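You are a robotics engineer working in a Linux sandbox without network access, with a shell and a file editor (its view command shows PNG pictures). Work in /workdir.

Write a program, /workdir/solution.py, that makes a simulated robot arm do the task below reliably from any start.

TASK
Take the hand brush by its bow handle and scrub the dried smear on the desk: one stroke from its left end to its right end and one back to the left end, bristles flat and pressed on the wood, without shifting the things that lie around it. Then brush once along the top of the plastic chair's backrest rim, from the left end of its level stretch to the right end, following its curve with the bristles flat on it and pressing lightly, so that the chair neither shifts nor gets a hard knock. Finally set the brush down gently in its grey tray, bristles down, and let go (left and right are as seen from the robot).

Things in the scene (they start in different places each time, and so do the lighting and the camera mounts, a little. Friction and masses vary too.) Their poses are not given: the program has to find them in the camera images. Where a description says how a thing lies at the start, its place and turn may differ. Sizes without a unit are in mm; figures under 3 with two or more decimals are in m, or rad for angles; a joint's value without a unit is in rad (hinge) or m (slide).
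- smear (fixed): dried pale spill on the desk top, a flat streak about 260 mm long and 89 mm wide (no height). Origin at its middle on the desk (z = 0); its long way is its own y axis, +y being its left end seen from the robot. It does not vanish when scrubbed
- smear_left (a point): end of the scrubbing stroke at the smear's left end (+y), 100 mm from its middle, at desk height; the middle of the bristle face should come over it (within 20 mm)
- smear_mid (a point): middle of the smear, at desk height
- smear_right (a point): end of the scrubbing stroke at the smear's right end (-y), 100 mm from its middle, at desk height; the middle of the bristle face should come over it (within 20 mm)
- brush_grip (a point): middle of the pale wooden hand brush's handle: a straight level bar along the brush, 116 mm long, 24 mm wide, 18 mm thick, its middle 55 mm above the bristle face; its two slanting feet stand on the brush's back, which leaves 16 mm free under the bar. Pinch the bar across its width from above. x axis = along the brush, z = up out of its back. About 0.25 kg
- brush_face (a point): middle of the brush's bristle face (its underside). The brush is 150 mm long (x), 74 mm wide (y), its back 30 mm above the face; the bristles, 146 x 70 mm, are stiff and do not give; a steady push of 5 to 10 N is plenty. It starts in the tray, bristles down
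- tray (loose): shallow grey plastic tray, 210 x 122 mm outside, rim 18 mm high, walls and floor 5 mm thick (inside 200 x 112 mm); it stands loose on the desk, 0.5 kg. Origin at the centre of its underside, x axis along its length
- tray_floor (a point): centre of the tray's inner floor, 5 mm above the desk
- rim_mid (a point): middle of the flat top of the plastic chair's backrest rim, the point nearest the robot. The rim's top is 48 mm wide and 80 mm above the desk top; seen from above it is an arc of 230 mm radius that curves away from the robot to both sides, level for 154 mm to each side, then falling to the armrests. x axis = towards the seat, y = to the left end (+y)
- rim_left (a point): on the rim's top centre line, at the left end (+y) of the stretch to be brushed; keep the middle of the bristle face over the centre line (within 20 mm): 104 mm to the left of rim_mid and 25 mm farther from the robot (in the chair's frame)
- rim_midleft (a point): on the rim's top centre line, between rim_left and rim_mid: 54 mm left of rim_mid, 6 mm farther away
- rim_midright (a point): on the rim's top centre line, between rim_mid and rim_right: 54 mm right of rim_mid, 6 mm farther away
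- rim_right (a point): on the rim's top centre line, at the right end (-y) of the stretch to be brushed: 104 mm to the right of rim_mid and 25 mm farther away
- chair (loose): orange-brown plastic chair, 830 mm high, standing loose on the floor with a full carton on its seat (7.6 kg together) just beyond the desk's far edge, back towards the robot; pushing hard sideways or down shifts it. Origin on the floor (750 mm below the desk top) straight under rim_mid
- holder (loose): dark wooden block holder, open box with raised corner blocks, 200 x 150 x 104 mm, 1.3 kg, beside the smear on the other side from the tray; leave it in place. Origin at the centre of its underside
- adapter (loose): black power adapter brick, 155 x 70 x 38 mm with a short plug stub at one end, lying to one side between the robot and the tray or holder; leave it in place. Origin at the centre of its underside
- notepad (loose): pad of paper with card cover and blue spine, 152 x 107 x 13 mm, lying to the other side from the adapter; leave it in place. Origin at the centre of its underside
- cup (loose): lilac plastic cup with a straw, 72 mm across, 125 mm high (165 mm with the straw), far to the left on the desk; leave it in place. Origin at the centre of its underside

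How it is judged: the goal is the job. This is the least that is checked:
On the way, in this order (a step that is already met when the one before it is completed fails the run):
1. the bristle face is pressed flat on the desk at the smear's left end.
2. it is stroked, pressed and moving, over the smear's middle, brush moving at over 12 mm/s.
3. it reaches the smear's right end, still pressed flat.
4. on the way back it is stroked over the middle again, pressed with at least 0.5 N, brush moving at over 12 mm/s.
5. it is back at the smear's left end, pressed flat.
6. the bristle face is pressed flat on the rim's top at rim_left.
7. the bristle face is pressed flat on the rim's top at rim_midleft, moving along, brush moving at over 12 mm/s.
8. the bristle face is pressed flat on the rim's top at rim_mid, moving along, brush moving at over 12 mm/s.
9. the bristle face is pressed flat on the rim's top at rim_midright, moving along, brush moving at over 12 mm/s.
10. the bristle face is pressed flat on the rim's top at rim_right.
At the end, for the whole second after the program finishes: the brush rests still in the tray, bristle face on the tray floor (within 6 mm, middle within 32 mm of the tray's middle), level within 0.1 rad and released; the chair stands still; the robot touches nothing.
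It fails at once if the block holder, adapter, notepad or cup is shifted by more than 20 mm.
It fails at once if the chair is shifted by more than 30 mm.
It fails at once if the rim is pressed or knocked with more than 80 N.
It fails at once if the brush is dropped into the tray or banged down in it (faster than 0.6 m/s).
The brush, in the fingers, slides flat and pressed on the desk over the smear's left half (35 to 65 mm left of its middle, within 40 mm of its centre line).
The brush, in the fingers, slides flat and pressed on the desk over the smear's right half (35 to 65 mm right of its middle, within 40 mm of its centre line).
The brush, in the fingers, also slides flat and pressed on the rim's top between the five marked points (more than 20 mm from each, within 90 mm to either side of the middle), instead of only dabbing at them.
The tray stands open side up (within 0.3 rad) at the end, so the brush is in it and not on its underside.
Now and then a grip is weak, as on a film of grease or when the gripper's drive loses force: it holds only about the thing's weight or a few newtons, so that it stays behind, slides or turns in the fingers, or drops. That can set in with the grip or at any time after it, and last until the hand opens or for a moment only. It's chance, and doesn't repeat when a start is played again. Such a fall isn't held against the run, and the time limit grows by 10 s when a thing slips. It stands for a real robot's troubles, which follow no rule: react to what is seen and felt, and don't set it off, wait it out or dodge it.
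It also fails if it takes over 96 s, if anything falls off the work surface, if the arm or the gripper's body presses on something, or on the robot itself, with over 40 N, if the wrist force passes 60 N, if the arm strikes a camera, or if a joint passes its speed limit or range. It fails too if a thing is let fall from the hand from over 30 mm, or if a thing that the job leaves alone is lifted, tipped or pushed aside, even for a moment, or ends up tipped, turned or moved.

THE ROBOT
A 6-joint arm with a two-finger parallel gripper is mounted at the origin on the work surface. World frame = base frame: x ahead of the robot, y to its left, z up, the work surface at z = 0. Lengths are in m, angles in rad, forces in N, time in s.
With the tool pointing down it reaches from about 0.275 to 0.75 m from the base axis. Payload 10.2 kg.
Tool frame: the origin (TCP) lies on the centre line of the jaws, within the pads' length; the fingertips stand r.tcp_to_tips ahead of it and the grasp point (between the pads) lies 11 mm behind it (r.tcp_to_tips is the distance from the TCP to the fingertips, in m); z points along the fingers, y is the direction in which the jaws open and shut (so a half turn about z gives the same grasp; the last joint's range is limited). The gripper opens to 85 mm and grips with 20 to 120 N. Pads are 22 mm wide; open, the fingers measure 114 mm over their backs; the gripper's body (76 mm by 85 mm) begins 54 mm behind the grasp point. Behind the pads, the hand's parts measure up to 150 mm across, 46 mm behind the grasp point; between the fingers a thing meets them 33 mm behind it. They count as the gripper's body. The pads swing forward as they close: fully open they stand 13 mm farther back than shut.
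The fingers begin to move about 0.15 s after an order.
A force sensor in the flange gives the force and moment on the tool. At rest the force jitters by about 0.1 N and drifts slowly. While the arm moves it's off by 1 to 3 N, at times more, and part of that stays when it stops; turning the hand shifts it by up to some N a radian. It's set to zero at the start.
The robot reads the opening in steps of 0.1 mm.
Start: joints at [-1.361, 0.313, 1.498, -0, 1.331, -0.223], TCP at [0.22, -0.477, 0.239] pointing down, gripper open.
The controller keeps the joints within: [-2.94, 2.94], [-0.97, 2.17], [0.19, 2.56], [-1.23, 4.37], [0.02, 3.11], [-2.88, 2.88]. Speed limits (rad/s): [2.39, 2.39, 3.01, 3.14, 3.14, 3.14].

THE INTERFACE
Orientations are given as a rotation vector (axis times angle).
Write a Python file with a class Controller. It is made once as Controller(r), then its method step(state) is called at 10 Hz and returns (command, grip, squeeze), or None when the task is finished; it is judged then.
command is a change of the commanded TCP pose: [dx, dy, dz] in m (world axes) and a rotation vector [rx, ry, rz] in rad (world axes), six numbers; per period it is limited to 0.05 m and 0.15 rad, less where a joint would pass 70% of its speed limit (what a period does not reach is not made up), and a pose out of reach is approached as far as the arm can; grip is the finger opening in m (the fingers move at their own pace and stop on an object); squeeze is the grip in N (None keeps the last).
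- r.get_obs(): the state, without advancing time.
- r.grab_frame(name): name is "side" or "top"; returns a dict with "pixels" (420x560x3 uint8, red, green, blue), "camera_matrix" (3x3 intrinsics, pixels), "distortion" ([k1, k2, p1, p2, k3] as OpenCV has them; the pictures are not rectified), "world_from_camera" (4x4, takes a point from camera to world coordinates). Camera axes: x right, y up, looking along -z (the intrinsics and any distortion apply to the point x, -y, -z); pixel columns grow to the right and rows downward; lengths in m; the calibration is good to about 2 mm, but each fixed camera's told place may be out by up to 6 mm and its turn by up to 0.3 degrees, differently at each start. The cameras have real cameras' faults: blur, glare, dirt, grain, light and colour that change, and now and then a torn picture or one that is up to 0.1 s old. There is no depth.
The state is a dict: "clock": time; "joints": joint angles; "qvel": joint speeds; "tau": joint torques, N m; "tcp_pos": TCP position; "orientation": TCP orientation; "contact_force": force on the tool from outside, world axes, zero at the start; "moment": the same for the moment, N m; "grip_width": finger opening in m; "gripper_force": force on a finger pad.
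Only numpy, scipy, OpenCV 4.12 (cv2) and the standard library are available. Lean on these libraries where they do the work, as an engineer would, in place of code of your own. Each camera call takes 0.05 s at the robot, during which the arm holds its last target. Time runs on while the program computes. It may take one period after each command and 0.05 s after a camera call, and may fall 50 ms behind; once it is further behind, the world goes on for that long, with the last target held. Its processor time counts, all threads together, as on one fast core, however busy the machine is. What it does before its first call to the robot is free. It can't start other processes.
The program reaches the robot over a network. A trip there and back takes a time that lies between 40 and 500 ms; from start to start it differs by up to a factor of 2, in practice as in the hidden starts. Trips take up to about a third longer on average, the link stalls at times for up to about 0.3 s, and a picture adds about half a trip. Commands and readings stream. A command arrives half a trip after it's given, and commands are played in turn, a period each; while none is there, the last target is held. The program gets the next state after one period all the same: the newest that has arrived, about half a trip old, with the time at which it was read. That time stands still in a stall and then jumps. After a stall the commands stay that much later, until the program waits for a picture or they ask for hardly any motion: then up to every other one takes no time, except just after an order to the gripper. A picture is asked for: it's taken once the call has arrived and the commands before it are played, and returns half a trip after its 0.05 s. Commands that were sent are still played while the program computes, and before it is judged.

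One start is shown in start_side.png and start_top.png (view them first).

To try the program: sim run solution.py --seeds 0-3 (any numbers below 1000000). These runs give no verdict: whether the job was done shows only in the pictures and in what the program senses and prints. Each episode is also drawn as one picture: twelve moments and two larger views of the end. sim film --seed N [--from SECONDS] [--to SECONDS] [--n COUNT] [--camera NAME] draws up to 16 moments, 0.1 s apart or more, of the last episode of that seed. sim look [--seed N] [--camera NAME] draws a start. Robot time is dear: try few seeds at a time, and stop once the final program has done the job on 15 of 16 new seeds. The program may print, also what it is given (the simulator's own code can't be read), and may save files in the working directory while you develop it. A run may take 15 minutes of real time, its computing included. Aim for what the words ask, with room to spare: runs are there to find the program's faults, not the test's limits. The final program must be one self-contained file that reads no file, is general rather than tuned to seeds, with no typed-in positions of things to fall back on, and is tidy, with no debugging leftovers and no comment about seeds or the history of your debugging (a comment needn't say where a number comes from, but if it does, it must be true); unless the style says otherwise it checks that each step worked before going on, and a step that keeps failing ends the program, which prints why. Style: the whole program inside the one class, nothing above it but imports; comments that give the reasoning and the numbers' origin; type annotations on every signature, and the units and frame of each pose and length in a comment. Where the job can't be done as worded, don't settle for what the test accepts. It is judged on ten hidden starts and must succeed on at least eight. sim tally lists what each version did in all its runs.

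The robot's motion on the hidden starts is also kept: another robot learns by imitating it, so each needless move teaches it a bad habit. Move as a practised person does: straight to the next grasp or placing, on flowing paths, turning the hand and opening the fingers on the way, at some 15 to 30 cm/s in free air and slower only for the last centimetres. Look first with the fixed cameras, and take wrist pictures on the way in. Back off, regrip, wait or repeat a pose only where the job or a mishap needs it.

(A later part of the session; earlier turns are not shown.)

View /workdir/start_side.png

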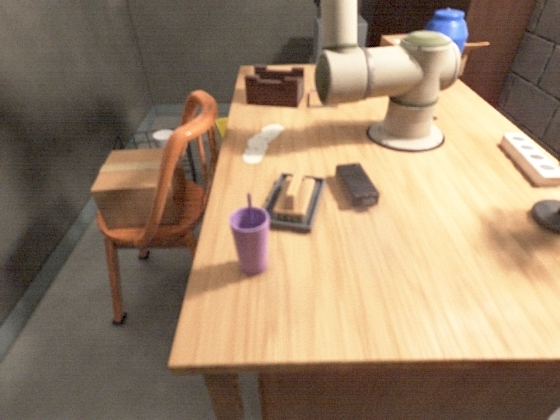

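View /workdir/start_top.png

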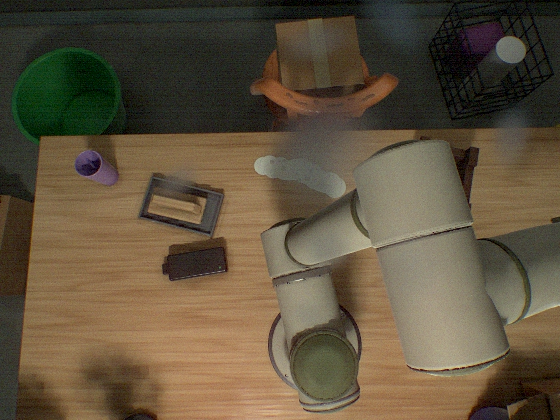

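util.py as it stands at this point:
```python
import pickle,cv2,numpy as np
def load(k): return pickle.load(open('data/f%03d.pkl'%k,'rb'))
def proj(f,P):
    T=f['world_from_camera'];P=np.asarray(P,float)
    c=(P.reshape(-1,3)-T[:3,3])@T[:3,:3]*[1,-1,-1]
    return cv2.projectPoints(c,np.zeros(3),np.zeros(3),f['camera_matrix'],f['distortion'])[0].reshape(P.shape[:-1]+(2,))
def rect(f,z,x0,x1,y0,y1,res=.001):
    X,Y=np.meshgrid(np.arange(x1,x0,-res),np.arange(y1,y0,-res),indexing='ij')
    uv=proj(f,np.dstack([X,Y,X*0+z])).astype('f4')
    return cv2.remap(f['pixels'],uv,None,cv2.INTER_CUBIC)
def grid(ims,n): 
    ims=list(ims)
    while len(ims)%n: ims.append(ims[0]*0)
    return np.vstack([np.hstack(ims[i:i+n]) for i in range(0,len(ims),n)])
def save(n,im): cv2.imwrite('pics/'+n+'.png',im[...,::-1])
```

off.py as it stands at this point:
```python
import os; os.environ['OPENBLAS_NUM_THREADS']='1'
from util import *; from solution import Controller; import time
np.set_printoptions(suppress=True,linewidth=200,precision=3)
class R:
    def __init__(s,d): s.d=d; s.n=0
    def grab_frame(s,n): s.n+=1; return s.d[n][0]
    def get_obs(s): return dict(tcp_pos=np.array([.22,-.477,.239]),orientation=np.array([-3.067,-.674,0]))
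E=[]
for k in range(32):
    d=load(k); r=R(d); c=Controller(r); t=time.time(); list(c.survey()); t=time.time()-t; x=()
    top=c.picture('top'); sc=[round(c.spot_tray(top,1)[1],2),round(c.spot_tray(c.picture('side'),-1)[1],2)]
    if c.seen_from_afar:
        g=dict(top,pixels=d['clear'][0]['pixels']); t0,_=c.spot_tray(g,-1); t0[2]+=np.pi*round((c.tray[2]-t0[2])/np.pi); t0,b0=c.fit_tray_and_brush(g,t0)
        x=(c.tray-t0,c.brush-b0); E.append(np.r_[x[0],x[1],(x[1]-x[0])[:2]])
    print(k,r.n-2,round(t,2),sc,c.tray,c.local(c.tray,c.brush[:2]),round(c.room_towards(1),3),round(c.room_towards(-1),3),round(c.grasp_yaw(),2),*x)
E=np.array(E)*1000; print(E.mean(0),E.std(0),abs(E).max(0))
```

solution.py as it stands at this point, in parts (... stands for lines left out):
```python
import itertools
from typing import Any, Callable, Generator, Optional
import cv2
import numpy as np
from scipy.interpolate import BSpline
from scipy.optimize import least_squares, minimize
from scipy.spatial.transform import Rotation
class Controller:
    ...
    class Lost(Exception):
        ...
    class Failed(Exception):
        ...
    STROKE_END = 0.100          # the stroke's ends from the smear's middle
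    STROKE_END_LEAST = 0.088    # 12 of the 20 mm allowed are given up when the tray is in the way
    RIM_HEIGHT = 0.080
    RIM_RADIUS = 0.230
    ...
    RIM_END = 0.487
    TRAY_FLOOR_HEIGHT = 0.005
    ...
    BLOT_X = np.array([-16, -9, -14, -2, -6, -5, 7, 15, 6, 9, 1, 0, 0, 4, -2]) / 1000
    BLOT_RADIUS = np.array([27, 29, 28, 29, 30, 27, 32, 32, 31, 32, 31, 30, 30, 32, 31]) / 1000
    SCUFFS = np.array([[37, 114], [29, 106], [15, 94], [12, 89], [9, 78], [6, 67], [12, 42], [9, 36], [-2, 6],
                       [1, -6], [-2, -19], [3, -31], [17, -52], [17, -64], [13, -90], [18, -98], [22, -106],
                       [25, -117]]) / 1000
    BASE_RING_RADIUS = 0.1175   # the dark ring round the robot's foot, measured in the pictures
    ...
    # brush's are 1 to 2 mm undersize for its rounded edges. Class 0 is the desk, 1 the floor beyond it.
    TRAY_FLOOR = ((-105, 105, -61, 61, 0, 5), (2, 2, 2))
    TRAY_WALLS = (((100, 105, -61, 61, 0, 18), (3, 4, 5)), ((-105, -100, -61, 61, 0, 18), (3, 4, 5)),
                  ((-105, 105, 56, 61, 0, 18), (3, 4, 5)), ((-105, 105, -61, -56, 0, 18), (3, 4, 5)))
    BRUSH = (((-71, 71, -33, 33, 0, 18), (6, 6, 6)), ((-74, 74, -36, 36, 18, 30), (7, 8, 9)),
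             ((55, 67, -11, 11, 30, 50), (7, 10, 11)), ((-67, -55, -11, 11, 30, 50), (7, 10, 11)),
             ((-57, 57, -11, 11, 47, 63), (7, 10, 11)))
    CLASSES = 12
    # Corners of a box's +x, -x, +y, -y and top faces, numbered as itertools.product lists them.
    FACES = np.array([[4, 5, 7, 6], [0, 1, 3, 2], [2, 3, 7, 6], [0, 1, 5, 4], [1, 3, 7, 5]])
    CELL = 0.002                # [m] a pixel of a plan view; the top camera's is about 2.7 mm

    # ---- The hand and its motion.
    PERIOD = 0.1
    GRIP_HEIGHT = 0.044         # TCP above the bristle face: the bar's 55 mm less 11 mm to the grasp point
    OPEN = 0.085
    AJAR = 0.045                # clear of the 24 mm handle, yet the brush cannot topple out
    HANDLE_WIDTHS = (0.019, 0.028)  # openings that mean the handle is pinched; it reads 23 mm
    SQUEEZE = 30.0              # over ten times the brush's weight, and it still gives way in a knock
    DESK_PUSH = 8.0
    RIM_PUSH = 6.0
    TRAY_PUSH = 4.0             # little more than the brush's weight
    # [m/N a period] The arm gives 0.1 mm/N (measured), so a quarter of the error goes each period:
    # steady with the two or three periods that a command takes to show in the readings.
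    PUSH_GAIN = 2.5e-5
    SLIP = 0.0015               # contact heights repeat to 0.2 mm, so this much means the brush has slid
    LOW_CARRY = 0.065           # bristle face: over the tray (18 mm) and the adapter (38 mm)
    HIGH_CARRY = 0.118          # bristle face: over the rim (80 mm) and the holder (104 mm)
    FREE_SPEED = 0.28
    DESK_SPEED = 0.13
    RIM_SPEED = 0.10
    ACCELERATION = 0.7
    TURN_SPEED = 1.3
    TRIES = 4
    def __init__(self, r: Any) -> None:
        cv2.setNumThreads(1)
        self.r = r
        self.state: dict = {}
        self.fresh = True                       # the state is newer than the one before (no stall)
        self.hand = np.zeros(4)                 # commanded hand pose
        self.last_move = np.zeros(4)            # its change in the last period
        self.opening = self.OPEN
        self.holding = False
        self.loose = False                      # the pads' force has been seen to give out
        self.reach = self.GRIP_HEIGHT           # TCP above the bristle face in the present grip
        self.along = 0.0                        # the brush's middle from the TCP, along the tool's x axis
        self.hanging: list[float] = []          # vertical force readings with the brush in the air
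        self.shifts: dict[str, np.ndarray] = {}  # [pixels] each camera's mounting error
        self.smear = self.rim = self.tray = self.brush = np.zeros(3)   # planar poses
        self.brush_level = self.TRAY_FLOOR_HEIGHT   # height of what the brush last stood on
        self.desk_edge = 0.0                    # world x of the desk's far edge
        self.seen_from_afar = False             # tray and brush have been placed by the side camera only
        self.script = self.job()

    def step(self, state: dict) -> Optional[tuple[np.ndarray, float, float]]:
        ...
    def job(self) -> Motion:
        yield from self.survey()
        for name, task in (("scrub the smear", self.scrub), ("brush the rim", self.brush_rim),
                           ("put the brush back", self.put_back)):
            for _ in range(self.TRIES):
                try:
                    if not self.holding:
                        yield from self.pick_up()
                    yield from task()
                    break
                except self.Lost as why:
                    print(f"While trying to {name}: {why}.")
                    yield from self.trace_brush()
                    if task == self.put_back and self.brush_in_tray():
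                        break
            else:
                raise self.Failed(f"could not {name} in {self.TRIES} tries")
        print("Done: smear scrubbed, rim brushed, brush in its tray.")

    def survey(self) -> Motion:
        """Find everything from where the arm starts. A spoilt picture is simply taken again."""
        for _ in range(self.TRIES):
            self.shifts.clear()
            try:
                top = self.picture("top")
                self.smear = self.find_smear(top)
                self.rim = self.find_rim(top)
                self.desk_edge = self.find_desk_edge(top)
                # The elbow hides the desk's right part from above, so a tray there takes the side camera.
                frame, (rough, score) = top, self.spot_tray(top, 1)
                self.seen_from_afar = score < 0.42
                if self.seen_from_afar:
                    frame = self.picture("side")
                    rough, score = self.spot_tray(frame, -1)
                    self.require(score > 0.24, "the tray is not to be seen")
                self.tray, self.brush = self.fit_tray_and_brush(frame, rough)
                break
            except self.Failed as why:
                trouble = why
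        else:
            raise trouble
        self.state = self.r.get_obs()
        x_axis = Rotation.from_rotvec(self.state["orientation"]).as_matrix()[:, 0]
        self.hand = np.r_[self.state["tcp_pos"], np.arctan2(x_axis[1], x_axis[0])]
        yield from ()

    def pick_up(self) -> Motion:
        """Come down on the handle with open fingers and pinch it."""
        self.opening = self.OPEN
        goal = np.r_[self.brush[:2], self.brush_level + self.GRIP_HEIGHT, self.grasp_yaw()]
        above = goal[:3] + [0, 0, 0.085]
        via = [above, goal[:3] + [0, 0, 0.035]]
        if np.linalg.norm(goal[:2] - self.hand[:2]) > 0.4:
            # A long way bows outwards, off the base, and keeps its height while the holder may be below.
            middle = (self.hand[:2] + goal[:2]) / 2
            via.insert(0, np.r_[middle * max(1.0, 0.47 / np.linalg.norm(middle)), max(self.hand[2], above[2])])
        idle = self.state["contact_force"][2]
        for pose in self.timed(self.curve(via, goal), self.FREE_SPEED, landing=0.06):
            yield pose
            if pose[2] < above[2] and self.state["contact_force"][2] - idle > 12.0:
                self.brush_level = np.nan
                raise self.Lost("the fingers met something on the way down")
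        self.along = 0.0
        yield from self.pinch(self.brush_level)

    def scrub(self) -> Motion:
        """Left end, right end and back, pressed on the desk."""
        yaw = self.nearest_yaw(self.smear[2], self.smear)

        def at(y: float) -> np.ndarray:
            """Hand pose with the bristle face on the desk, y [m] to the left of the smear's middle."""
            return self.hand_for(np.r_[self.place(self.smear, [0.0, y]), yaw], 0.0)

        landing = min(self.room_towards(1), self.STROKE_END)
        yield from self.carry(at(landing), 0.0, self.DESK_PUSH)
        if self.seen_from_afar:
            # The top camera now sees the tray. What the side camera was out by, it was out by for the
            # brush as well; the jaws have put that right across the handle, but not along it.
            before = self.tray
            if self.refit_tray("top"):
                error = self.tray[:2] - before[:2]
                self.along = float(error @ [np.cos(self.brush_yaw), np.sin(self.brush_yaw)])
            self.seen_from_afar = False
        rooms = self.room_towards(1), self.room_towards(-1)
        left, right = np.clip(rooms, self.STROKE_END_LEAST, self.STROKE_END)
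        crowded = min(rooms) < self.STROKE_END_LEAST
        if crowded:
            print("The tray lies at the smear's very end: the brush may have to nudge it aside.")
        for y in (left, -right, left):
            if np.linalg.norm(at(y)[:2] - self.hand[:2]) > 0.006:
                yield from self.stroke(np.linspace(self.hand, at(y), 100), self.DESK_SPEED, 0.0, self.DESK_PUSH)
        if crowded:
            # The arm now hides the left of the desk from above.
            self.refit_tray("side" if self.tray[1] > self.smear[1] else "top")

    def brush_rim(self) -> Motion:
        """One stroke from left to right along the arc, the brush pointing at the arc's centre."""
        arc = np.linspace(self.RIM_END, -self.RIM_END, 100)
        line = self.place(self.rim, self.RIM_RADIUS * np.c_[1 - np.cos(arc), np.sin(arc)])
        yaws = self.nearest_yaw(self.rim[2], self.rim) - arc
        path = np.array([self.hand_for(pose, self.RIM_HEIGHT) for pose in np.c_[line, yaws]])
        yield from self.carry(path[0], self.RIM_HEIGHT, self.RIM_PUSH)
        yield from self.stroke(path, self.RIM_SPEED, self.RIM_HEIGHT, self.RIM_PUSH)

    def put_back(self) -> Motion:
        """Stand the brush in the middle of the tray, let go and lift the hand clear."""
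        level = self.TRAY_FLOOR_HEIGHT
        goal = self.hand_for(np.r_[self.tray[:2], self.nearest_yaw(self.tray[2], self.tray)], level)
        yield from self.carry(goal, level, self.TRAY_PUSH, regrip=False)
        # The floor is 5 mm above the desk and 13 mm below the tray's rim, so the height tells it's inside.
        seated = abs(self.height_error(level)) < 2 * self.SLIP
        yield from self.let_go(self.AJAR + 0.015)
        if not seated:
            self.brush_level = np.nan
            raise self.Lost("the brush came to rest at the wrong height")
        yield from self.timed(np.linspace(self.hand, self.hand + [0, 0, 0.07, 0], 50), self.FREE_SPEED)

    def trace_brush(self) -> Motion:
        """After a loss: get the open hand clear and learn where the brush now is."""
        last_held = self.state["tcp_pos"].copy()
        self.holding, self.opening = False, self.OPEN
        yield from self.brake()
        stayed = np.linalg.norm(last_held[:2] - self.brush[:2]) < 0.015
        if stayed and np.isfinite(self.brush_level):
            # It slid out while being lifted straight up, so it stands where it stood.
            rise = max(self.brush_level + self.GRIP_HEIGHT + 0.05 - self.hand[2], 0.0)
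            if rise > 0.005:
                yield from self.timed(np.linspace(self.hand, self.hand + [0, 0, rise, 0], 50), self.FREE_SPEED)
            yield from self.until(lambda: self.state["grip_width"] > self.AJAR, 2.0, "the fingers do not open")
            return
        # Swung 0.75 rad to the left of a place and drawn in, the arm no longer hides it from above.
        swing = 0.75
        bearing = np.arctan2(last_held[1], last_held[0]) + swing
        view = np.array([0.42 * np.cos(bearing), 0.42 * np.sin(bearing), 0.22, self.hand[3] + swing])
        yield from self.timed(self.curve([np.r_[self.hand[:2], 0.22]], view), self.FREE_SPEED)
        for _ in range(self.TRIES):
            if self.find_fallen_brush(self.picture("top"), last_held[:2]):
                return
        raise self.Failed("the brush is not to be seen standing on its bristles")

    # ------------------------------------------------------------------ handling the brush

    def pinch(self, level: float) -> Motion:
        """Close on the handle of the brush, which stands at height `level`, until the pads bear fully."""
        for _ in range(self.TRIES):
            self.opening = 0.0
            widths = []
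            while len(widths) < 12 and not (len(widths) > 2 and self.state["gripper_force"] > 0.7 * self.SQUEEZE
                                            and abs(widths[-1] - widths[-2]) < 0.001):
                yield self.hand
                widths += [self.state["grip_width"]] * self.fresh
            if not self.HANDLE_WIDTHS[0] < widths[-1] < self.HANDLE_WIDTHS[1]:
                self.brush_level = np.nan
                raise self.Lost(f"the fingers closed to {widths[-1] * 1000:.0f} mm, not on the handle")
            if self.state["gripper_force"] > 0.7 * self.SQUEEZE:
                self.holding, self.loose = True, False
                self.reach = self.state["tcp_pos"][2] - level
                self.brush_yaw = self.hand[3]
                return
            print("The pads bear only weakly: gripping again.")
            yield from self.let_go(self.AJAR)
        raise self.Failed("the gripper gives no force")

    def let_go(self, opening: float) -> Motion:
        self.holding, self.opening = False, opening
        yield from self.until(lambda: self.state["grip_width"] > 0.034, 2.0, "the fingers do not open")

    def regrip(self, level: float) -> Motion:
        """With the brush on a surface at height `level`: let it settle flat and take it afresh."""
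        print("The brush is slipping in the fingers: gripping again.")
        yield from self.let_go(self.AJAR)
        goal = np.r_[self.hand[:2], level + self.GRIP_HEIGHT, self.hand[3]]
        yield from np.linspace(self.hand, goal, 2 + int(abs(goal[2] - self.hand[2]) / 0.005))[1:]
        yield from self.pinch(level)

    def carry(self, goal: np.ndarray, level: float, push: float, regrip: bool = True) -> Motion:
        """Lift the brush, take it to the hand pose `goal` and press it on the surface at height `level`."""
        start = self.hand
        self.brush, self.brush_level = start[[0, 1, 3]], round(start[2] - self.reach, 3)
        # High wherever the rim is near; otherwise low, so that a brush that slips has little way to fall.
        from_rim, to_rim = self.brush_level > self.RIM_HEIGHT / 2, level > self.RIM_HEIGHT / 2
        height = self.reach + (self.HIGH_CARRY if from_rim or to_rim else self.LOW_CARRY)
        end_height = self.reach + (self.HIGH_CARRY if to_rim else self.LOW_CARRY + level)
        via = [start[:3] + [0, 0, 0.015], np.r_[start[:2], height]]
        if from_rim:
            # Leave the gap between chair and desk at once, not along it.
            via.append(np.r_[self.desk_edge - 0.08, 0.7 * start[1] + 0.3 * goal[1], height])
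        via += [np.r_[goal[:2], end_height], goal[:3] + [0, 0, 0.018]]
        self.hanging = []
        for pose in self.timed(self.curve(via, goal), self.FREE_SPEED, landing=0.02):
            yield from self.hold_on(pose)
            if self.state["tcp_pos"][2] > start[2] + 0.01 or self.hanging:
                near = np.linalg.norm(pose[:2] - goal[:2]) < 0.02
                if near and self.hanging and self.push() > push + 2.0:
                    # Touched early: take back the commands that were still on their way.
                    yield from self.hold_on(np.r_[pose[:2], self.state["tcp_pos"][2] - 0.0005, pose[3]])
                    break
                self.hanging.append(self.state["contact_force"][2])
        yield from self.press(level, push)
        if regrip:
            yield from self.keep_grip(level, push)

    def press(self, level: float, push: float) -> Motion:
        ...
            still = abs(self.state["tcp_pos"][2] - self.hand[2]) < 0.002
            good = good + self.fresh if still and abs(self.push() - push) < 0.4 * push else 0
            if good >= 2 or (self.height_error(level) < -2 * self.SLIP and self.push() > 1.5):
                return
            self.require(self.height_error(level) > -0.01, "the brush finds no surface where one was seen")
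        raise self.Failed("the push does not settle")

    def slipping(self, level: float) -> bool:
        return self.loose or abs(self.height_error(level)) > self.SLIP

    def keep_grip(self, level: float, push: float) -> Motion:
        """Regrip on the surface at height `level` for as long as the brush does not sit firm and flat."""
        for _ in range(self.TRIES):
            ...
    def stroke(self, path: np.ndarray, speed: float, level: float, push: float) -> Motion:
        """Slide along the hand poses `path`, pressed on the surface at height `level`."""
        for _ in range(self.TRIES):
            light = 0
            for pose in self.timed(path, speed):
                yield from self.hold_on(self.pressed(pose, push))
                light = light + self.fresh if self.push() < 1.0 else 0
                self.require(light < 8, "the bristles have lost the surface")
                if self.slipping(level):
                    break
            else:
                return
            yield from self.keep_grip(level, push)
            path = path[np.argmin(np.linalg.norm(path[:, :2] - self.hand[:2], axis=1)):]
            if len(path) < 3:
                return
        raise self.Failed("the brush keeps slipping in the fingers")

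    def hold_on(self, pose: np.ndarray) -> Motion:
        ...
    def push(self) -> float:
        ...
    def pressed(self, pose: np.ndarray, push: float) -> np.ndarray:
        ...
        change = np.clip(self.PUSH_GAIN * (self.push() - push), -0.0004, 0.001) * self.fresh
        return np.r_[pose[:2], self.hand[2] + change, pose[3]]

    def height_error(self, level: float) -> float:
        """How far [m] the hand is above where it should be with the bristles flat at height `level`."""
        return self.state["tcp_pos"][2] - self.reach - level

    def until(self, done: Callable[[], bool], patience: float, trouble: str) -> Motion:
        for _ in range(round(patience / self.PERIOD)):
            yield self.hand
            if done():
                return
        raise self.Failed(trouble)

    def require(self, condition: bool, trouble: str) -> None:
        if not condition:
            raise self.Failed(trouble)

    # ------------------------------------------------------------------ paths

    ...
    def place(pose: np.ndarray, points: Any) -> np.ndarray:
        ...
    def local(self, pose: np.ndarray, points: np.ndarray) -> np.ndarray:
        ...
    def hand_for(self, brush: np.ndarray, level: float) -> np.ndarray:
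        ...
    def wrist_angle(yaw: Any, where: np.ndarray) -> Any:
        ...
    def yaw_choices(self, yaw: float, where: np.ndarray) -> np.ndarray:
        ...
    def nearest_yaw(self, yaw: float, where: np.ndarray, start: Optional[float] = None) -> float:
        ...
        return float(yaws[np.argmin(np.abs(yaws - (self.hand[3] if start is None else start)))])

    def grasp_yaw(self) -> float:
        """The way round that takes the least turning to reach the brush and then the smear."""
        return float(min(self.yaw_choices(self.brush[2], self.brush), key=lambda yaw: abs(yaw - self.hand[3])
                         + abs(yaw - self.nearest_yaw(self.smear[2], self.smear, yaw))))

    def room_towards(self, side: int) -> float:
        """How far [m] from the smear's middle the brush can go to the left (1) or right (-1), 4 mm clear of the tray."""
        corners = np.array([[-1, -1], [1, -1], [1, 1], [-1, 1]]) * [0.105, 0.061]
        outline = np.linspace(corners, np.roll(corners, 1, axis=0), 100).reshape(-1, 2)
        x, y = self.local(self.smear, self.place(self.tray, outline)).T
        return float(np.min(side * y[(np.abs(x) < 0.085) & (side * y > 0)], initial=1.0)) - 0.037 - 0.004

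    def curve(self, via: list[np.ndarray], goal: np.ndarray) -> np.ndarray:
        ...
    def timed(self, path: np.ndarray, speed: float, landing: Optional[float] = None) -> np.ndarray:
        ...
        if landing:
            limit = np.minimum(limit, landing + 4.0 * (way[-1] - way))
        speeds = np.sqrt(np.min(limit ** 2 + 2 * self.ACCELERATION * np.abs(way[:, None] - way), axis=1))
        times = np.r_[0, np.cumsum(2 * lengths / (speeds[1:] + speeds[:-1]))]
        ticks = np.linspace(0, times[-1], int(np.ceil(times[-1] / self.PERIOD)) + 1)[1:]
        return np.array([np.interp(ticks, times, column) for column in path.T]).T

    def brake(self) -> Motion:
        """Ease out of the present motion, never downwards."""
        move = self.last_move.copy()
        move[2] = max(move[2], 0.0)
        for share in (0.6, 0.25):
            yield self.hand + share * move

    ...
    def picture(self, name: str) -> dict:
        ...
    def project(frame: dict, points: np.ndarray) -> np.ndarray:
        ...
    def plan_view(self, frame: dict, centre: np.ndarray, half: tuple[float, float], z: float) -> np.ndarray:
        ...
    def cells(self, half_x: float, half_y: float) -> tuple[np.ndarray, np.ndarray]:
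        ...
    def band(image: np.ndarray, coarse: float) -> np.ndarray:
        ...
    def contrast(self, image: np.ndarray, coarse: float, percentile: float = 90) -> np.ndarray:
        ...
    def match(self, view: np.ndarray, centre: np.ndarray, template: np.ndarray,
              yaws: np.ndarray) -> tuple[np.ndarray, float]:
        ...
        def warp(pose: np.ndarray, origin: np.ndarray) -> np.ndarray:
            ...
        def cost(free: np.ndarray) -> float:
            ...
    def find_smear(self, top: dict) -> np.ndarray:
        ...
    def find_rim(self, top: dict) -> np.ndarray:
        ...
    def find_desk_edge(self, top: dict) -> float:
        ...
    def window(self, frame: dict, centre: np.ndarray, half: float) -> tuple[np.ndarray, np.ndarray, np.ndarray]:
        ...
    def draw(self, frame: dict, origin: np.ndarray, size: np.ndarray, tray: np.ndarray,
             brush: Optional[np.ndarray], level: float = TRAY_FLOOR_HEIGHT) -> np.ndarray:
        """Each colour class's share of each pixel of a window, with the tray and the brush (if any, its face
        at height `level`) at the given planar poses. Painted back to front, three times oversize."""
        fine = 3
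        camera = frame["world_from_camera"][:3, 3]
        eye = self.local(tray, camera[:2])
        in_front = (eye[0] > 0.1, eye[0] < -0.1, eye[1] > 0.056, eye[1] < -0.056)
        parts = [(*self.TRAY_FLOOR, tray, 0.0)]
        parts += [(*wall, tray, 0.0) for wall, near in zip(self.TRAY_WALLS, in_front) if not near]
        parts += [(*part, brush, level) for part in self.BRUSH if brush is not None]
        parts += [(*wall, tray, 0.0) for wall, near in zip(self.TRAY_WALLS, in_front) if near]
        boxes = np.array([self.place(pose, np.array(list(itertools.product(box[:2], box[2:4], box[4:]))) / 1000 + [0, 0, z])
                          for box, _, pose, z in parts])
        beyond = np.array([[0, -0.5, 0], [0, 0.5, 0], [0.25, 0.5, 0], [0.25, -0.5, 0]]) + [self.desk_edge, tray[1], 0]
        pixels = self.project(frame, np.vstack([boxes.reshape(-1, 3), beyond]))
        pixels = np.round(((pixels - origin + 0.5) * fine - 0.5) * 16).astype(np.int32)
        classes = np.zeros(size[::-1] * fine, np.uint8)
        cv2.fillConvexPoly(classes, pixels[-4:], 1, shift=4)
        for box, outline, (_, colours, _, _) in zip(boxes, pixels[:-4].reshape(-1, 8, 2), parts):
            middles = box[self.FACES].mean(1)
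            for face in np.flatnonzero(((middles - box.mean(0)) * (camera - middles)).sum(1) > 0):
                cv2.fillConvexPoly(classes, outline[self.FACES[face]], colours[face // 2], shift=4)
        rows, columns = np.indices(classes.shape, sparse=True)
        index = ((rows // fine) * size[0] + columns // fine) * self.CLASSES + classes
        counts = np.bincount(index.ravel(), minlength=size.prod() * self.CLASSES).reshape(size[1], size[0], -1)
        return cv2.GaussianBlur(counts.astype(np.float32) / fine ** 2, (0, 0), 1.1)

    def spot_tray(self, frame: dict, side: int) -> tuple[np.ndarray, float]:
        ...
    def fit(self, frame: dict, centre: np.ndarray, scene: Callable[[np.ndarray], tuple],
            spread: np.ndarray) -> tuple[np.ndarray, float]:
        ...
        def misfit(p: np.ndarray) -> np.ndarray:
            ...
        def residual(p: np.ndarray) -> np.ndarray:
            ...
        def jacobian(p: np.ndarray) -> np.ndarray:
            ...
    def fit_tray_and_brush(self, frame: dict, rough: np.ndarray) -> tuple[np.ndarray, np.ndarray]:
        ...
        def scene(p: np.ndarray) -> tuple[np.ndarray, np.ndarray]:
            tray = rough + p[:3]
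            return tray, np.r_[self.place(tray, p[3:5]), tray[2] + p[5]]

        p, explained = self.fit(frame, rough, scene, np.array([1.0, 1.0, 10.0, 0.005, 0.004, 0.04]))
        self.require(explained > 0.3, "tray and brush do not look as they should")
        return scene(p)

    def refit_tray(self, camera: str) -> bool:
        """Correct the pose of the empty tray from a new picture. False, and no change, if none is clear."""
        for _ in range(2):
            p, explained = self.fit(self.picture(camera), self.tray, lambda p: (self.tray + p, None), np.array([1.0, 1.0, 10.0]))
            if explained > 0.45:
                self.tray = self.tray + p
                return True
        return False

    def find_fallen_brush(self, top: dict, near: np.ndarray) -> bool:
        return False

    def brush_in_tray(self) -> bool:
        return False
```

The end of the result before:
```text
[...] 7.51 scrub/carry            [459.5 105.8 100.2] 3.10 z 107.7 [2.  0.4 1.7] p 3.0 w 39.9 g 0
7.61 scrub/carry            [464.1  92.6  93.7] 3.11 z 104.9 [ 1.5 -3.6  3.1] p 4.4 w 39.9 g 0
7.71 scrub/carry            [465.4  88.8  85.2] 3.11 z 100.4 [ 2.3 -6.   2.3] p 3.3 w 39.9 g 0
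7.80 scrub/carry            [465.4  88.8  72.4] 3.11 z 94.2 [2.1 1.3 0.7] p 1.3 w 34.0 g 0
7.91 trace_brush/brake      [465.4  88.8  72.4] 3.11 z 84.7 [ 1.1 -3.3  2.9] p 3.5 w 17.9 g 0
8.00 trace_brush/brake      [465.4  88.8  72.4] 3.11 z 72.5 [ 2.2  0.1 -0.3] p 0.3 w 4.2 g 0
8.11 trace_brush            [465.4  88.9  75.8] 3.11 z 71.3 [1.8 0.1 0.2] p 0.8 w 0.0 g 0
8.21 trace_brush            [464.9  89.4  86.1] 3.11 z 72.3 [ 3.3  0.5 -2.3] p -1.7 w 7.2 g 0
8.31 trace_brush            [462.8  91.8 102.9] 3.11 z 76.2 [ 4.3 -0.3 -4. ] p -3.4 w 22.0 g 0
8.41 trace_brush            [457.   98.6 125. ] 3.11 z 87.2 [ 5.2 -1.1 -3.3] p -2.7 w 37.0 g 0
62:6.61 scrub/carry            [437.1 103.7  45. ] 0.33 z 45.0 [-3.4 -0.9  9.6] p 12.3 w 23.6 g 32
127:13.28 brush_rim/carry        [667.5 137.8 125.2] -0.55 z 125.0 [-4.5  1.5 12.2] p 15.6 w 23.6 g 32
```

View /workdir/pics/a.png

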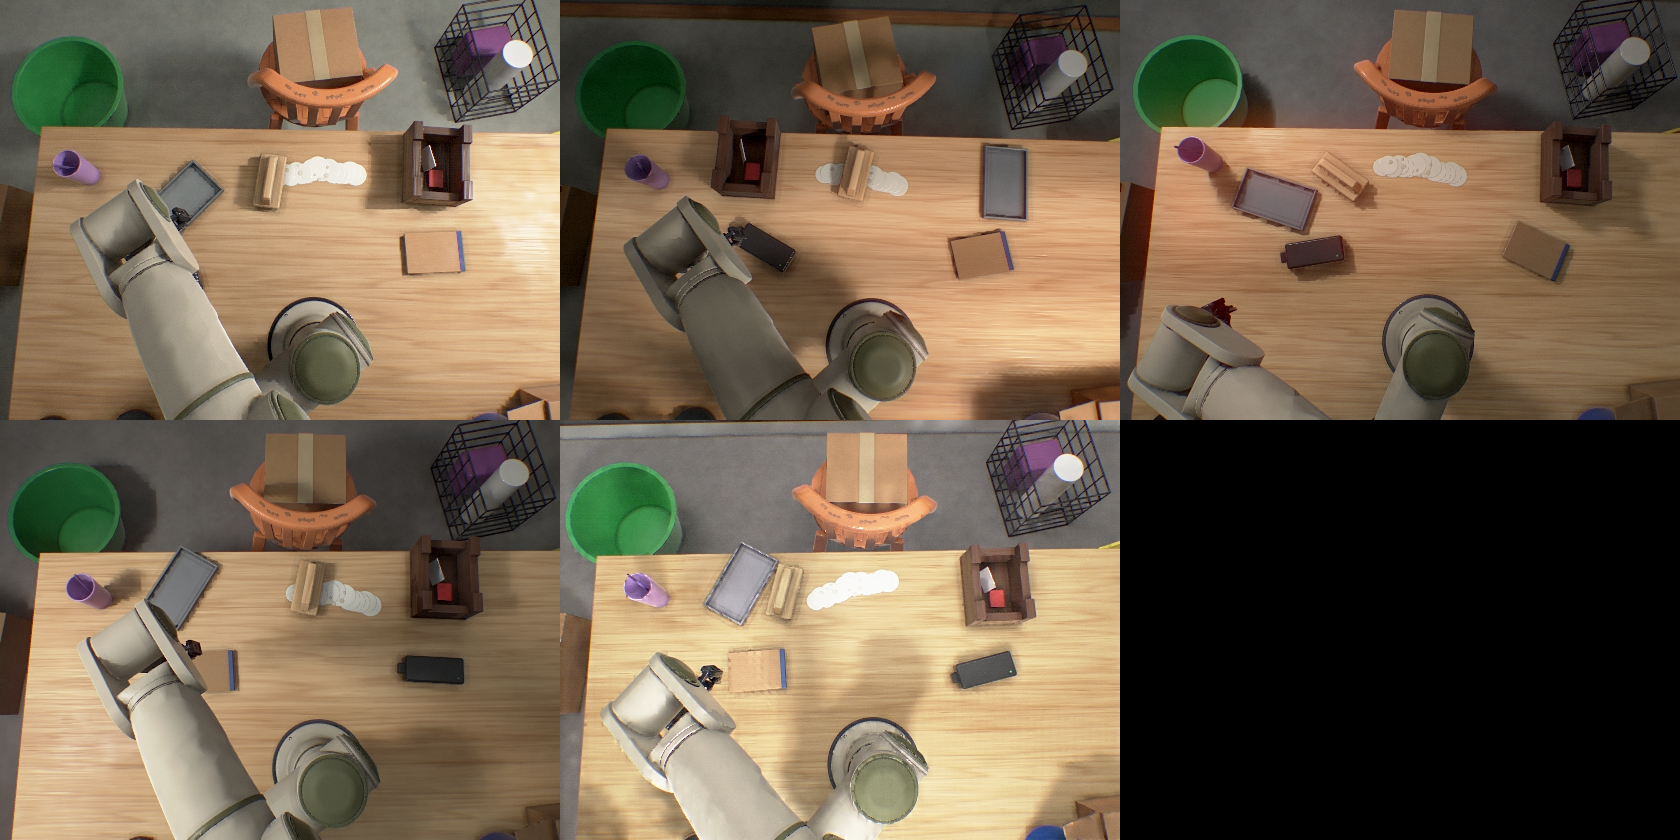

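```bash
cd /workdir; python3 - <<'E'
s=open('solution.py').read()
s=s[:s.index('    def find_fallen_brush')]+'''    def find_fallen_brush(self, top: dict, near: np.ndarray) -> tuple[np.ndarray, float]:
        """Planar pose and score of the brush standing within 0.13 m of the world point `near`.

        On the desk it has the wood's own colour, so it is found by the straight edges of its back and
        its bar, whether they are lighter or darker than what lies beside them.
        """
        view = cv2.GaussianBlur(np.log(self.plan_view(top, near, (0.24, 0.24), 0.03) + 10), (0, 0), 0.8)
        size = len(view)
        x, y = self.cells(0.24, 0.24)
        # The brush is wooden: of the desk's hue, not grey like the tray, and not dark like the adapter.
        hue, light = view[..., 0] - view[..., 2], cv2.blur(view[..., 0], (5, 5))
        wooden = (cv2.blur(hue, (5, 5)) > 0.6 * np.median(hue)) & (light > np.median(light) - 0.9)
        # The bar's top is 34 mm above the back, so it shows this far off, away from the camera.
        camera = top["world_from_camera"][:3, 3]
        parallax = (near - camera[:2]) * 0.034 / (camera[2] - 0.064)
        grain = np.median(np.abs(cv2.blur(cv2.Sobel(view[..., 0], -1, 1, 0), (1, 15))))
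        peaks = []
        for yaw in np.linspace(0, np.pi, 48, endpoint=False):
            matrix = cv2.getRotationMatrix2D((size // 2, size // 2), np.degrees(yaw), 1.0)
            turned = cv2.warpAffine(view, matrix, (size, size), borderMode=cv2.BORDER_REPLICATE)
            sides = np.tanh(np.abs(cv2.blur(cv2.Sobel(turned, -1, 0, 1), (15, 1))).mean(2) / (6 * grain))
            ends = np.tanh(np.abs(cv2.blur(cv2.Sobel(turned, -1, 1, 0), (1, 9))).mean(2) / (6 * grain))
            bx, by = self.local(np.array([0.0, 0.0, yaw]), parallax)

            def edge(strength: np.ndarray, box: tuple[int, int], dx: float, dy: float) -> np.ndarray:
                """Mean strength over a box [cells] that lies dx, dy [m] from each place, in the brush's frame."""
                shift = np.array([[1, 0, -dx / self.CELL], [0, 1, -dy / self.CELL]])
                return cv2.warpAffine(cv2.blur(strength, box), shift, (size, size))

            edges = [e for s in (-1, 1) for e in (edge(sides, (61, 1), 0, s * 0.037), edge(ends, (1, 27), s * 0.075, 0),
                                                  edge(sides, (45, 1), bx, by + s * 0.012))]
            filled = cv2.blur(cv2.warpAffine(wooden.astype(np.float32), matrix, (size, size)), (69, 31))
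            scores = np.prod(edges, axis=0) ** (1 / 6) * filled * (np.hypot(x, y) < 0.13)
            at = np.unravel_index(np.argmax(scores), scores.shape)
            peaks.append((scores[at], *self.place(np.r_[near, yaw], [x[at], y[at]]), yaw))
        self.dbg = peaks
        score, *pose = max(peaks)
        return np.array(pose), float(score)
'''
open('solution.py','w').write(s)
E
cat > fb.py <<'E'
import os,glob; os.environ['OPENBLAS_NUM_THREADS']='1'
from util import *; from solution import Controller; import time
np.set_printoptions(suppress=True,linewidth=200,precision=3)
c=Controller(None); ims=[]
def go(n,f,near,truth=None):
    t=time.time(); p,q=c.find_fallen_brush(f,near); t=time.time()-t
    alt=max([a[0] for a in c.dbg if abs((a[3]-p[2]+1.57)%np.pi-1.57)>.3 or np.hypot(a[1]-p[0],a[2]-p[1])>.02]+[0])
    print(n,p,round(q,2),round(alt,2),round(t,2),'' if truth is None else (p-truth))
    I=cv2.resize(f['pixels'],None,fx=3,fy=3,interpolation=cv2.INTER_CUBIC)
    for hx,hy,z in((.075,.037,.03),(.058,.012,.064)):
        cv2.polylines(I,[((proj(f,c.place(p,[[hx,hy,z],[hx,-hy,z],[-hx,-hy,z],[-hx,hy,z]]))+.5)*3).astype('i4')],True,(0,0,255),1)
    u,v=(proj(f,[*p[:2],.03])*3).astype(int); u=np.clip(u,150,1500); v=max(v,150); ims.append(I[v-150:v+150,u-150:u+150])
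for fn in sorted(glob.glob('logs/d*.pkl')):
    d=pickle.load(open(fn,'rb')); 
    i=[i for i,l in enumerate(d['log']) if l[2].startswith('trace')]
    if not i: continue
    near=d['log'][i[0]][0]['tcp_pos'][:2]
    P=[p for p in d['pics'] if p[1]>i[0] and p[0]=='top']
    if not P: continue
    f=dict(P[0][2]); f['camera_matrix']=f['camera_matrix'].copy(); f['camera_matrix'][:2,2]+=d['v']['shifts']['top']
    go(fn,f,near)
    q=c.find_fallen_brush(f,np.array([.42,-.13 if near[1]>.1 else -.2]))[1]; print('   empty',round(q,2))
save('a',grid(ims,5))
class R:
    def __init__(s,d): s.d=d
    def grab_frame(s,n): return s.d[n][0]
    def get_obs(s): return dict(tcp_pos=np.array([.22,-.477,.239]),orientation=np.array([-3.067,-.674,0]))
for k in (1,3,5,7,9,13,18,20,27,31):
    c=Controller(R(load(k))); list(c.survey()); go(k,c.picture('top'),c.brush[:2]+[.02,-.04],c.brush)
E
python3 fb.py
```

View /workdir/pics/a.png

```text
logs/d1.pkl [0.428 0.122 3.011] 0.85 0.69 0.27 
   empty 0.63
logs/d2.pkl [0.466 0.049 2.945] 0.72 0.55 0.29 
   empty 0.35
logs/d3.pkl [0.445 0.246 0.982] 0.7 0.57 0.28 
   empty 0.37
logs/d5.pkl [0.475 0.02  2.945] 0.8 0.6 0.29 
   empty 0.57
logs/d6.pkl [0.462 0.235 2.88 ] 0.84 0.65 0.29 
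   empty 0.42
1 [0.457 0.299 0.458] 0.98 0.62 0.28 [ 0.003  0.003 -0.03 ]
3 [0.379 0.427 1.244] 0.92 0.63 0.28 [-0.     0.001 -0.016]
5 [0.37  0.395 2.749] 0.89 0.65 0.28 [ 0.001 -0.002  0.024]
7 [0.376 0.319 2.029] 0.81 0.59 0.28 [-0.001 -0.001 -0.036]
9 [0.482 0.374 0.262] 0.9 0.62 0.28 [ 0.001 -0.002 -0.027]
13 [0.442 0.429 2.749] 0.93 0.64 0.28 [-0.001 -0.001 -0.018]
18 [0.489 0.357 2.683] 0.99 0.66 0.26 [ 0.     0.001 -0.005]
20 [0.397 0.41  0.851] 0.77 0.44 0.27 [-0.002 -0.002 -0.016]
27 [0.503 0.368 2.945] 0.95 0.65 0.28 [ 0.002  0.    -0.031]
31 [0.378 0.441 2.094] 0.95 0.61 0.28 [-0.003 -0.     0.009]
```

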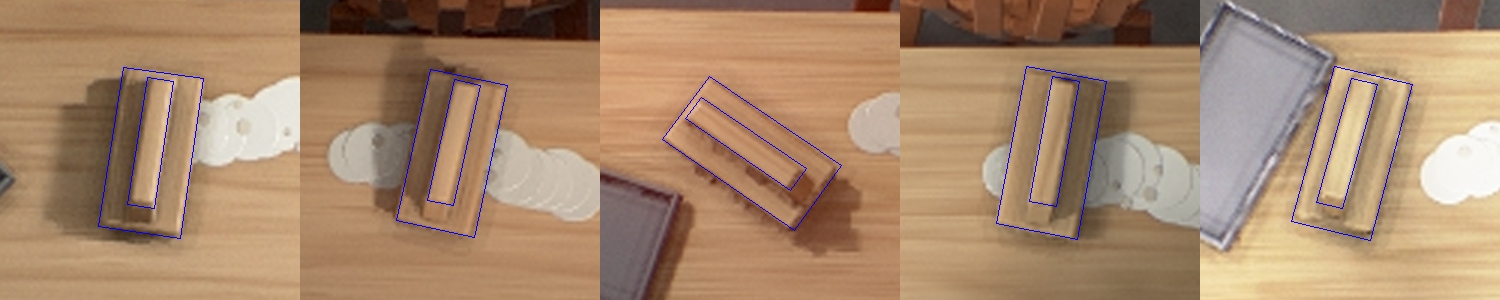

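```bash
cd /workdir; python3 - <<'E'
s=open('solution.py').read()
def rep(a,b):
    global s
    assert s.count(a)==1,(s.count(a),a); s=s.replace(a,b)
def between(a,b,new):
    global s
    i=s.index(a); j=s.index(b,i); s=s[:i]+new+s[j:]
rep("        self.dbg = peaks\n","")
rep('''        self.brush_level = self.TRAY_FLOOR_HEIGHT   # height of what the brush last stood on
''','''        self.brush_level = self.TRAY_FLOOR_HEIGHT   # height of what the brush stands or last stood on
        self.brush_known = True                 # False once the fingers have missed it or upset it
        self.brush_askew = False                # it has fallen on the tray's wall, so its height is a guess
''')
rep("        yield from self.survey()\n","        self.survey()\n")
rep("    def survey(self) -> Motion:","    def survey(self) -> None:")
rep("        yield from ()\n","")
rep("                    if task == self.put_back and self.brush_in_tray():","                    if task == self.put_back and self.in_tray(self.brush):")
rep('''        self.opening = self.OPEN
        goal = np.r_[self.brush[:2]''','''        self.opening = self.OPEN if self.seen_from_afar else self.HALF_OPEN
        goal = np.r_[self.brush[:2]''')
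rep('''    OPEN = 0.085
''','''    OPEN = 0.085                # 30 mm to spare on each side; the side camera was out by up to 17 mm
    HALF_OPEN = 0.065           # enough for the top camera's few mm, and slimmer beside the cup or holder
''')
rep('''                self.brush_level = np.nan
                raise self.Lost("the fingers met something on the way down")
        self.along = 0.0
        yield from self.pinch(self.brush_level)
''','''                self.brush_known = False
                raise self.Lost("the fingers met something on the way down")
        yield from self.pinch(self.brush_level)
        self.along, self.loose = 0.0, self.brush_askew
        self.grasp_axis = np.array([np.cos(goal[3]), np.sin(goal[3])])
''')
rep("        self.hanging: list","        self.grasp_axis = np.zeros(2)           # that axis in the world when the brush was picked up\n        self.hanging: list")
rep("self.loose = False                      # the pads' force has been seen to give out","self.loose = False                      # the grip is in doubt: land slowly and grip afresh")
between('            before = self.tray\n','            self.seen_from_afar = False\n','''            before = self.tray
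            self.refit_tray(self.picture("top"))
            self.along = float((self.tray - before)[:2] @ self.grasp_axis)
''')
rep('self.refit_tray("side" if self.tray[1] > self.smear[1] else "top")','self.refit_tray(self.picture("side" if self.tray[1] > self.smear[1] else "top"))')
rep("        yield from self.carry(at(landing), 0.0, self.DESK_PUSH)\n","        yield from self.carry(at(landing), 0.0, self.DESK_PUSH)\n        yield from self.keep_grip(0.0, self.DESK_PUSH)\n")
rep("        yield from self.carry(path[0], self.RIM_HEIGHT, self.RIM_PUSH)\n","        yield from self.carry(path[0], self.RIM_HEIGHT, self.RIM_PUSH)\n        yield from self.keep_grip(self.RIM_HEIGHT, self.RIM_PUSH)\n")
between('    def put_back(','    # ------------------------------------------------------------------ handling','''    def put_back(self) -> Motion:
        """Stand the brush in the middle of the tray, let go and lift the hand clear."""
        level = self.TRAY_FLOOR_HEIGHT
        goal = self.hand_for(np.r_[self.tray[:2], self.nearest_yaw(self.tray[2], self.tray)], level)
        yield from self.carry(goal, level, self.TRAY_PUSH)
        # The floor is 5 mm above the desk and 13 mm below the tray's rim, so the height tells it is inside.
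        seated = abs(self.height_error(level)) < 2 * self.SLIP
        yield from self.let_go(self.HALF_OPEN)
        if not seated:
            self.brush_known = False
            raise self.Lost("the brush came to rest at an unexpected height")
        yield from self.rise_to(self.hand[2] + 0.07)

    def trace_brush(self) -> Motion:
        """After a loss: get the open hand clear and learn where the brush now is."""
        last_held = self.state["tcp_pos"][:2].copy()    # [m, world]
        self.holding, self.opening = False, self.HALF_OPEN
        yield from self.brake()
        stayed = self.brush_known and np.linalg.norm(last_held - self.brush[:2]) < 0.015 + abs(self.along)
        if stayed and not self.brush_askew:
            # It slid out right above where it last stood, so it stands there still.
            yield from self.rise_to(self.brush_level + self.GRIP_HEIGHT + 0.05)
            yield from self.let_go(self.HALF_OPEN)
            return
        # Drawn in and swung this far to the left of a place, the arm no longer hides it from above.
        swing = 0.75
        bearing = np.arctan2(last_held[1], last_held[0]) + swing
        aside = np.array([0.42 * np.cos(bearing), 0.42 * np.sin(bearing), 0.22, self.hand[3] + swing])
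        yield from self.timed(self.curve([np.r_[self.hand[:2], self.hand[2] + 0.05], np.r_[self.hand[:2], 0.22]], aside),
                              self.FREE_SPEED)
        for _ in range(self.TRIES):
            top = self.picture("top")
            self.brush, score = self.find_fallen_brush(top, last_held)
            if score > 0.55:    # brushes scored 0.7 and more, the bare desk about 0.4
                break
        else:
            raise self.Failed("the brush is not to be seen standing on the desk")
        if np.arctan2(self.tray[1], self.tray[0]) < bearing - 0.4:
            # The tray is in view too, and the brush may have knocked it.
            self.refit_tray(top, self.brush)
        self.seen_from_afar, self.brush_known = False, True
        rectangles = [((1000 * pose[0], 1000 * pose[1]), size, np.degrees(pose[2]))     # [mm, degrees]
                      for pose, size in ((self.tray, (210, 122)), (self.brush, (146, 70)))]
        on_tray = cv2.rotatedRectangleIntersection(*rectangles)[0] != cv2.INTERSECT_NONE
        self.brush_askew = on_tray and not self.in_tray(self.brush)
        # Askew, its middle is between 0 and 18 mm up; gripping for 14 mm catches the bar in all cases.
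        self.brush_level = 0.014 if self.brush_askew else self.TRAY_FLOOR_HEIGHT if on_tray else 0.0

''')
between('    def pinch(','    def let_go','''    def pinch(self, level: float) -> Motion:
        """Close on the handle of the brush, which stands at height `level`, until the pads bear fully."""
        for _ in range(self.TRIES):
            self.opening = 0.0
            width, firm, readings = self.state["grip_width"], False, 0
            while not firm and readings < 16:   # closing shows in the readings within 1 s
                yield self.hand
                if self.fresh:
                    before, width, readings = width, self.state["grip_width"], readings + 1
                    firm = self.state["gripper_force"] > 0.7 * self.SQUEEZE and abs(width - before) < 0.001
            if not self.HANDLE_WIDTHS[0] < width < self.HANDLE_WIDTHS[1]:
                self.brush_known = False
                raise self.Lost(f"the fingers closed to {width * 1000:.0f} mm, not on the handle")
            if firm:
                self.holding, self.loose = True, False
                self.reach = self.state["tcp_pos"][2] - level
                return
            print("The pads bear only weakly: gripping again.")
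            yield from self.let_go(self.AJAR)
        raise self.Failed("the gripper gives no force")

''')
between('    def let_go','    def regrip','''    def let_go(self, opening: float) -> Motion:
        """Open to `opening` [m] and wait until each pad is 5 mm off the handle."""
        self.holding, self.opening = False, opening
        for _ in range(20):
            if self.state["grip_width"] > 0.034:
                return
            yield self.hand
        raise self.Failed("the fingers do not open")

''')
between('    def carry(','    def slipping','''    def carry(self, goal: np.ndarray, level: float, push: float) -> Motion:
        """Lift the brush, take it to the hand pose `goal` and press it on the surface at height `level`."""
        start = self.hand
        # High wherever the rim is near; otherwise low, so that a brush that slips has little way to fall.
        from_rim, to_rim = self.brush_level == self.RIM_HEIGHT, level == self.RIM_HEIGHT
        height = self.reach + (self.HIGH_CARRY if from_rim or to_rim else self.LOW_CARRY)
        end_height = self.reach + (self.HIGH_CARRY if to_rim else self.LOW_CARRY + level)
        via = [start[:3] + [0, 0, 0.015], np.r_[start[:2], height]]
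        if from_rim and not to_rim:
            # Cross the gap between chair and desk at once instead of travelling along it.
            via.append(np.r_[self.desk_edge - 0.08, 0.7 * start[1] + 0.3 * goal[1], height])
        via += [np.r_[goal[:2], end_height], goal[:3] + [0, 0, 0.018]]
        self.hanging = []
        for pose in self.timed(self.curve(via, goal), self.FREE_SPEED, landing=0.02):
            yield from self.hold_on(pose)
            if self.hanging or self.state["tcp_pos"][2] > start[2] + 0.01:
                self.hanging.append(self.state["contact_force"][2])
            # A brush that has slid hangs up to 27 mm lower before it drops, and so touches early.
            landing = len(self.hanging) > 2 and np.linalg.norm(pose[:2] - goal[:2]) < 0.002
            if landing and (self.push() > self.TOUCH or (self.loose and pose[2] < goal[2] + 0.04)):
                break
        yield from self.press(np.r_[goal[:2], self.hand[2], goal[3]], level, push)

    def press(self, pose: np.ndarray, level: float, push: float) -> Motion:
        """From the hand pose `pose`, feel for the surface at height `level` and build up the push.
        Also returns when the brush bears on something at another height; the caller deals with that."""
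        good = 0
        for _ in range(80):
            error = self.height_error(level)
            if error < 2 * self.SLIP:
                pose = self.pressed(pose, push)
                bears = abs(self.push() - push) < 0.4 * push or (error < -2 * self.SLIP and self.push() > 1.5)
            else:
                # Still high. On a touch, take back the commands that were on their way; else sink at 12 mm/s.
                bears = self.push() > self.TOUCH
                sunk = min(self.hand[2], max(self.hand[2] - 0.0012, level + self.reach))
                pose = np.r_[pose[:2], self.state["tcp_pos"][2] - 0.0008 if bears else sunk, pose[3]]
            good = good + self.fresh if bears else 0
            if good >= 2:
                return
            self.require(error > -0.01, "the brush finds no surface where one was seen")
            yield from self.hold_on(pose)
        raise self.Failed("the push does not settle")

''')
rep("    SLIP = 0.0015 ","    TOUCH = 5.0                 # above the 3 N that the sensor may be off by in motion\n    SLIP = 0.0015 ")
rep('''        for _ in range(self.TRIES):
            if not self.slipping(level):
                return
            yield from self.regrip(level)
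            yield from self.press(level, push)
''','''        self.note_brush(level)
        for _ in range(self.TRIES):
            if not self.slipping(level):
                return
            yield from self.regrip(level)
            yield from self.press(self.hand, level, push)
''')
rep('''                light = light + self.fresh''','''                self.note_brush(level)
                light = light + self.fresh''')
between('    def until(','    def require','''    def note_brush(self, level: float) -> None:
        """Remember that the brush stands under the hand, on the surface at height `level`."""
        self.brush = np.r_[self.place(self.hand[[0, 1, 3]], [self.along, 0.0]), self.hand[3]]
        self.brush_level, self.brush_askew = level, False

''')
rep('''    def room_towards(''','''    def in_tray(self, brush: np.ndarray) -> bool:
        """Whether the bristles of a brush at this planar pose are all at least 3 mm inside the tray's walls."""
        corners = self.local(self.tray, self.place(brush, self.CORNERS * [0.073, 0.035]))
        return bool(np.all(np.abs(corners) < [0.097, 0.053]))

    def room_towards(''')
rep("corners = np.array([[-1, -1], [1, -1], [1, 1], [-1, 1]]) * [0.105, 0.061]","corners = self.CORNERS * [0.105, 0.061]")
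rep("    CLASSES = 12\n","    CLASSES = 12\n    CORNERS = np.array([[-1, -1], [1, -1], [1, 1], [-1, 1]])    # of a rectangle, in half sides\n")
rep('''    def brake(''','''    def rise_to(self, z: float) -> Motion:
        """Straight up until the TCP is at height z [m], unless it is about there already."""
        if z > self.hand[2] + 0.005:
            yield from self.timed(np.linspace(self.hand, np.r_[self.hand[:2], z, self.hand[3]], 50), self.FREE_SPEED)

    def brake(''')
between('    def refit_tray(','    def find_fallen_brush','''    def refit_tray(self, frame: dict, brush: Optional[np.ndarray] = None) -> None:
        """Correct the tray's pose from a new frame, which may show the brush at a known planar pose.
        If the picture is unclear the old pose stands; the touch on the tray's floor is the last check."""
        p, explained = self.fit(frame, self.tray, lambda p: (self.tray + p, brush), np.array([1.0, 1.0, 10.0]))
        if explained > 0.45:
            self.tray = self.tray + p

''')
rep("brush: Optional[np.ndarray], level: float = TRAY_FLOOR_HEIGHT) -> np.ndarray:","brush: Optional[np.ndarray]) -> np.ndarray:")
rep('''with the tray and the brush (if any, its face
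        at height `level`) at the given planar poses.''','''with the tray and the brush (if any) at
        the given planar poses.''')
rep("(*part, brush, level) for part","(*part, brush, self.TRAY_FLOOR_HEIGHT) for part")
open('solution.py','w').write(s)
E
cat > rf.py <<'E'
import glob
from util import *; from solution import Controller
np.set_printoptions(suppress=True,linewidth=200,precision=3)
class R:
    def __init__(s,d): s.d=d
    def grab_frame(s,n): return s.d[n][0]
    def get_obs(s): return dict(tcp_pos=np.array([.22,-.477,.239]),orientation=np.array([-3.067,-.674,0]))
L,P=pickle.load(open('exp.pkl','rb')); r=R(load(14)); c=Controller(r); c.survey(); t=c.tray.copy()
r.d={'top':[P[0][0]],'side':[P[0][1]]}
for n in('top','side'):
  for off in ([0,0,0],[.01,.025,.15],[-.01,-.02,-.2]):
    f=c.picture(n); p,e=c.fit(f,t+off,lambda p:(t+off+p,None),np.array([1,1,10.])); print(n,c.shifts[n],off+p,e)
for k in (6,8,11):
    d=pickle.load(open(f'logs/{k}.pkl','rb')); c.desk_edge=d['v']['desk_edge']; f=dict(d['pics'][-1][2]); f['camera_matrix']=f['camera_matrix'].copy(); f['camera_matrix'][:2,2]+=d['v']['shifts']['top']; t=d['v']['tray']
    for off in ([0,0,0],[.01,.025,.15]): p,e=c.fit(f,t+off,lambda p:(t+off+p,None),np.array([1,1,10.])); print(k,t,off+p,e)
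E
python3 rf.py
```

```text
top [-1.545 -0.012] [-0.001  0.    -0.003] 0.5317822965943644
top [-1.545 -0.012] [-0.003  0.001 -0.01 ] 0.6078027928663374
top [-1.545 -0.012] [-0.003  0.001 -0.009] 0.5935105193019014
side [-3.217 -0.07 ] [-0.003 -0.001 -0.007] 0.8398888268771508
side [-3.217 -0.07 ] [-0.003 -0.001 -0.006] 0.8321860107150498
side [-3.217 -0.07 ] [-0.004 -0.001 -0.004] 0.8426323996330295
6 [ 0.412 -0.339  1.657] [ 0. -0.  0.] 0.7402881218734931
6 [ 0.412 -0.339  1.657] [-0.     0.001 -0.002] 0.7517107759364888
8 [ 0.454 -0.374 -0.061] [ 0. -0. -0.] 0.7233899048032438
8 [ 0.454 -0.374 -0.061] [ 0.003  0.004 -0.002] 0.8249143596705855
11 [ 0.445 -0.277  0.733] [-0. -0. -0.] 0.551797703925277
11 [ 0.445 -0.277  0.733] [ 0.001  0.001 -0.001] 0.5429110734011234
```

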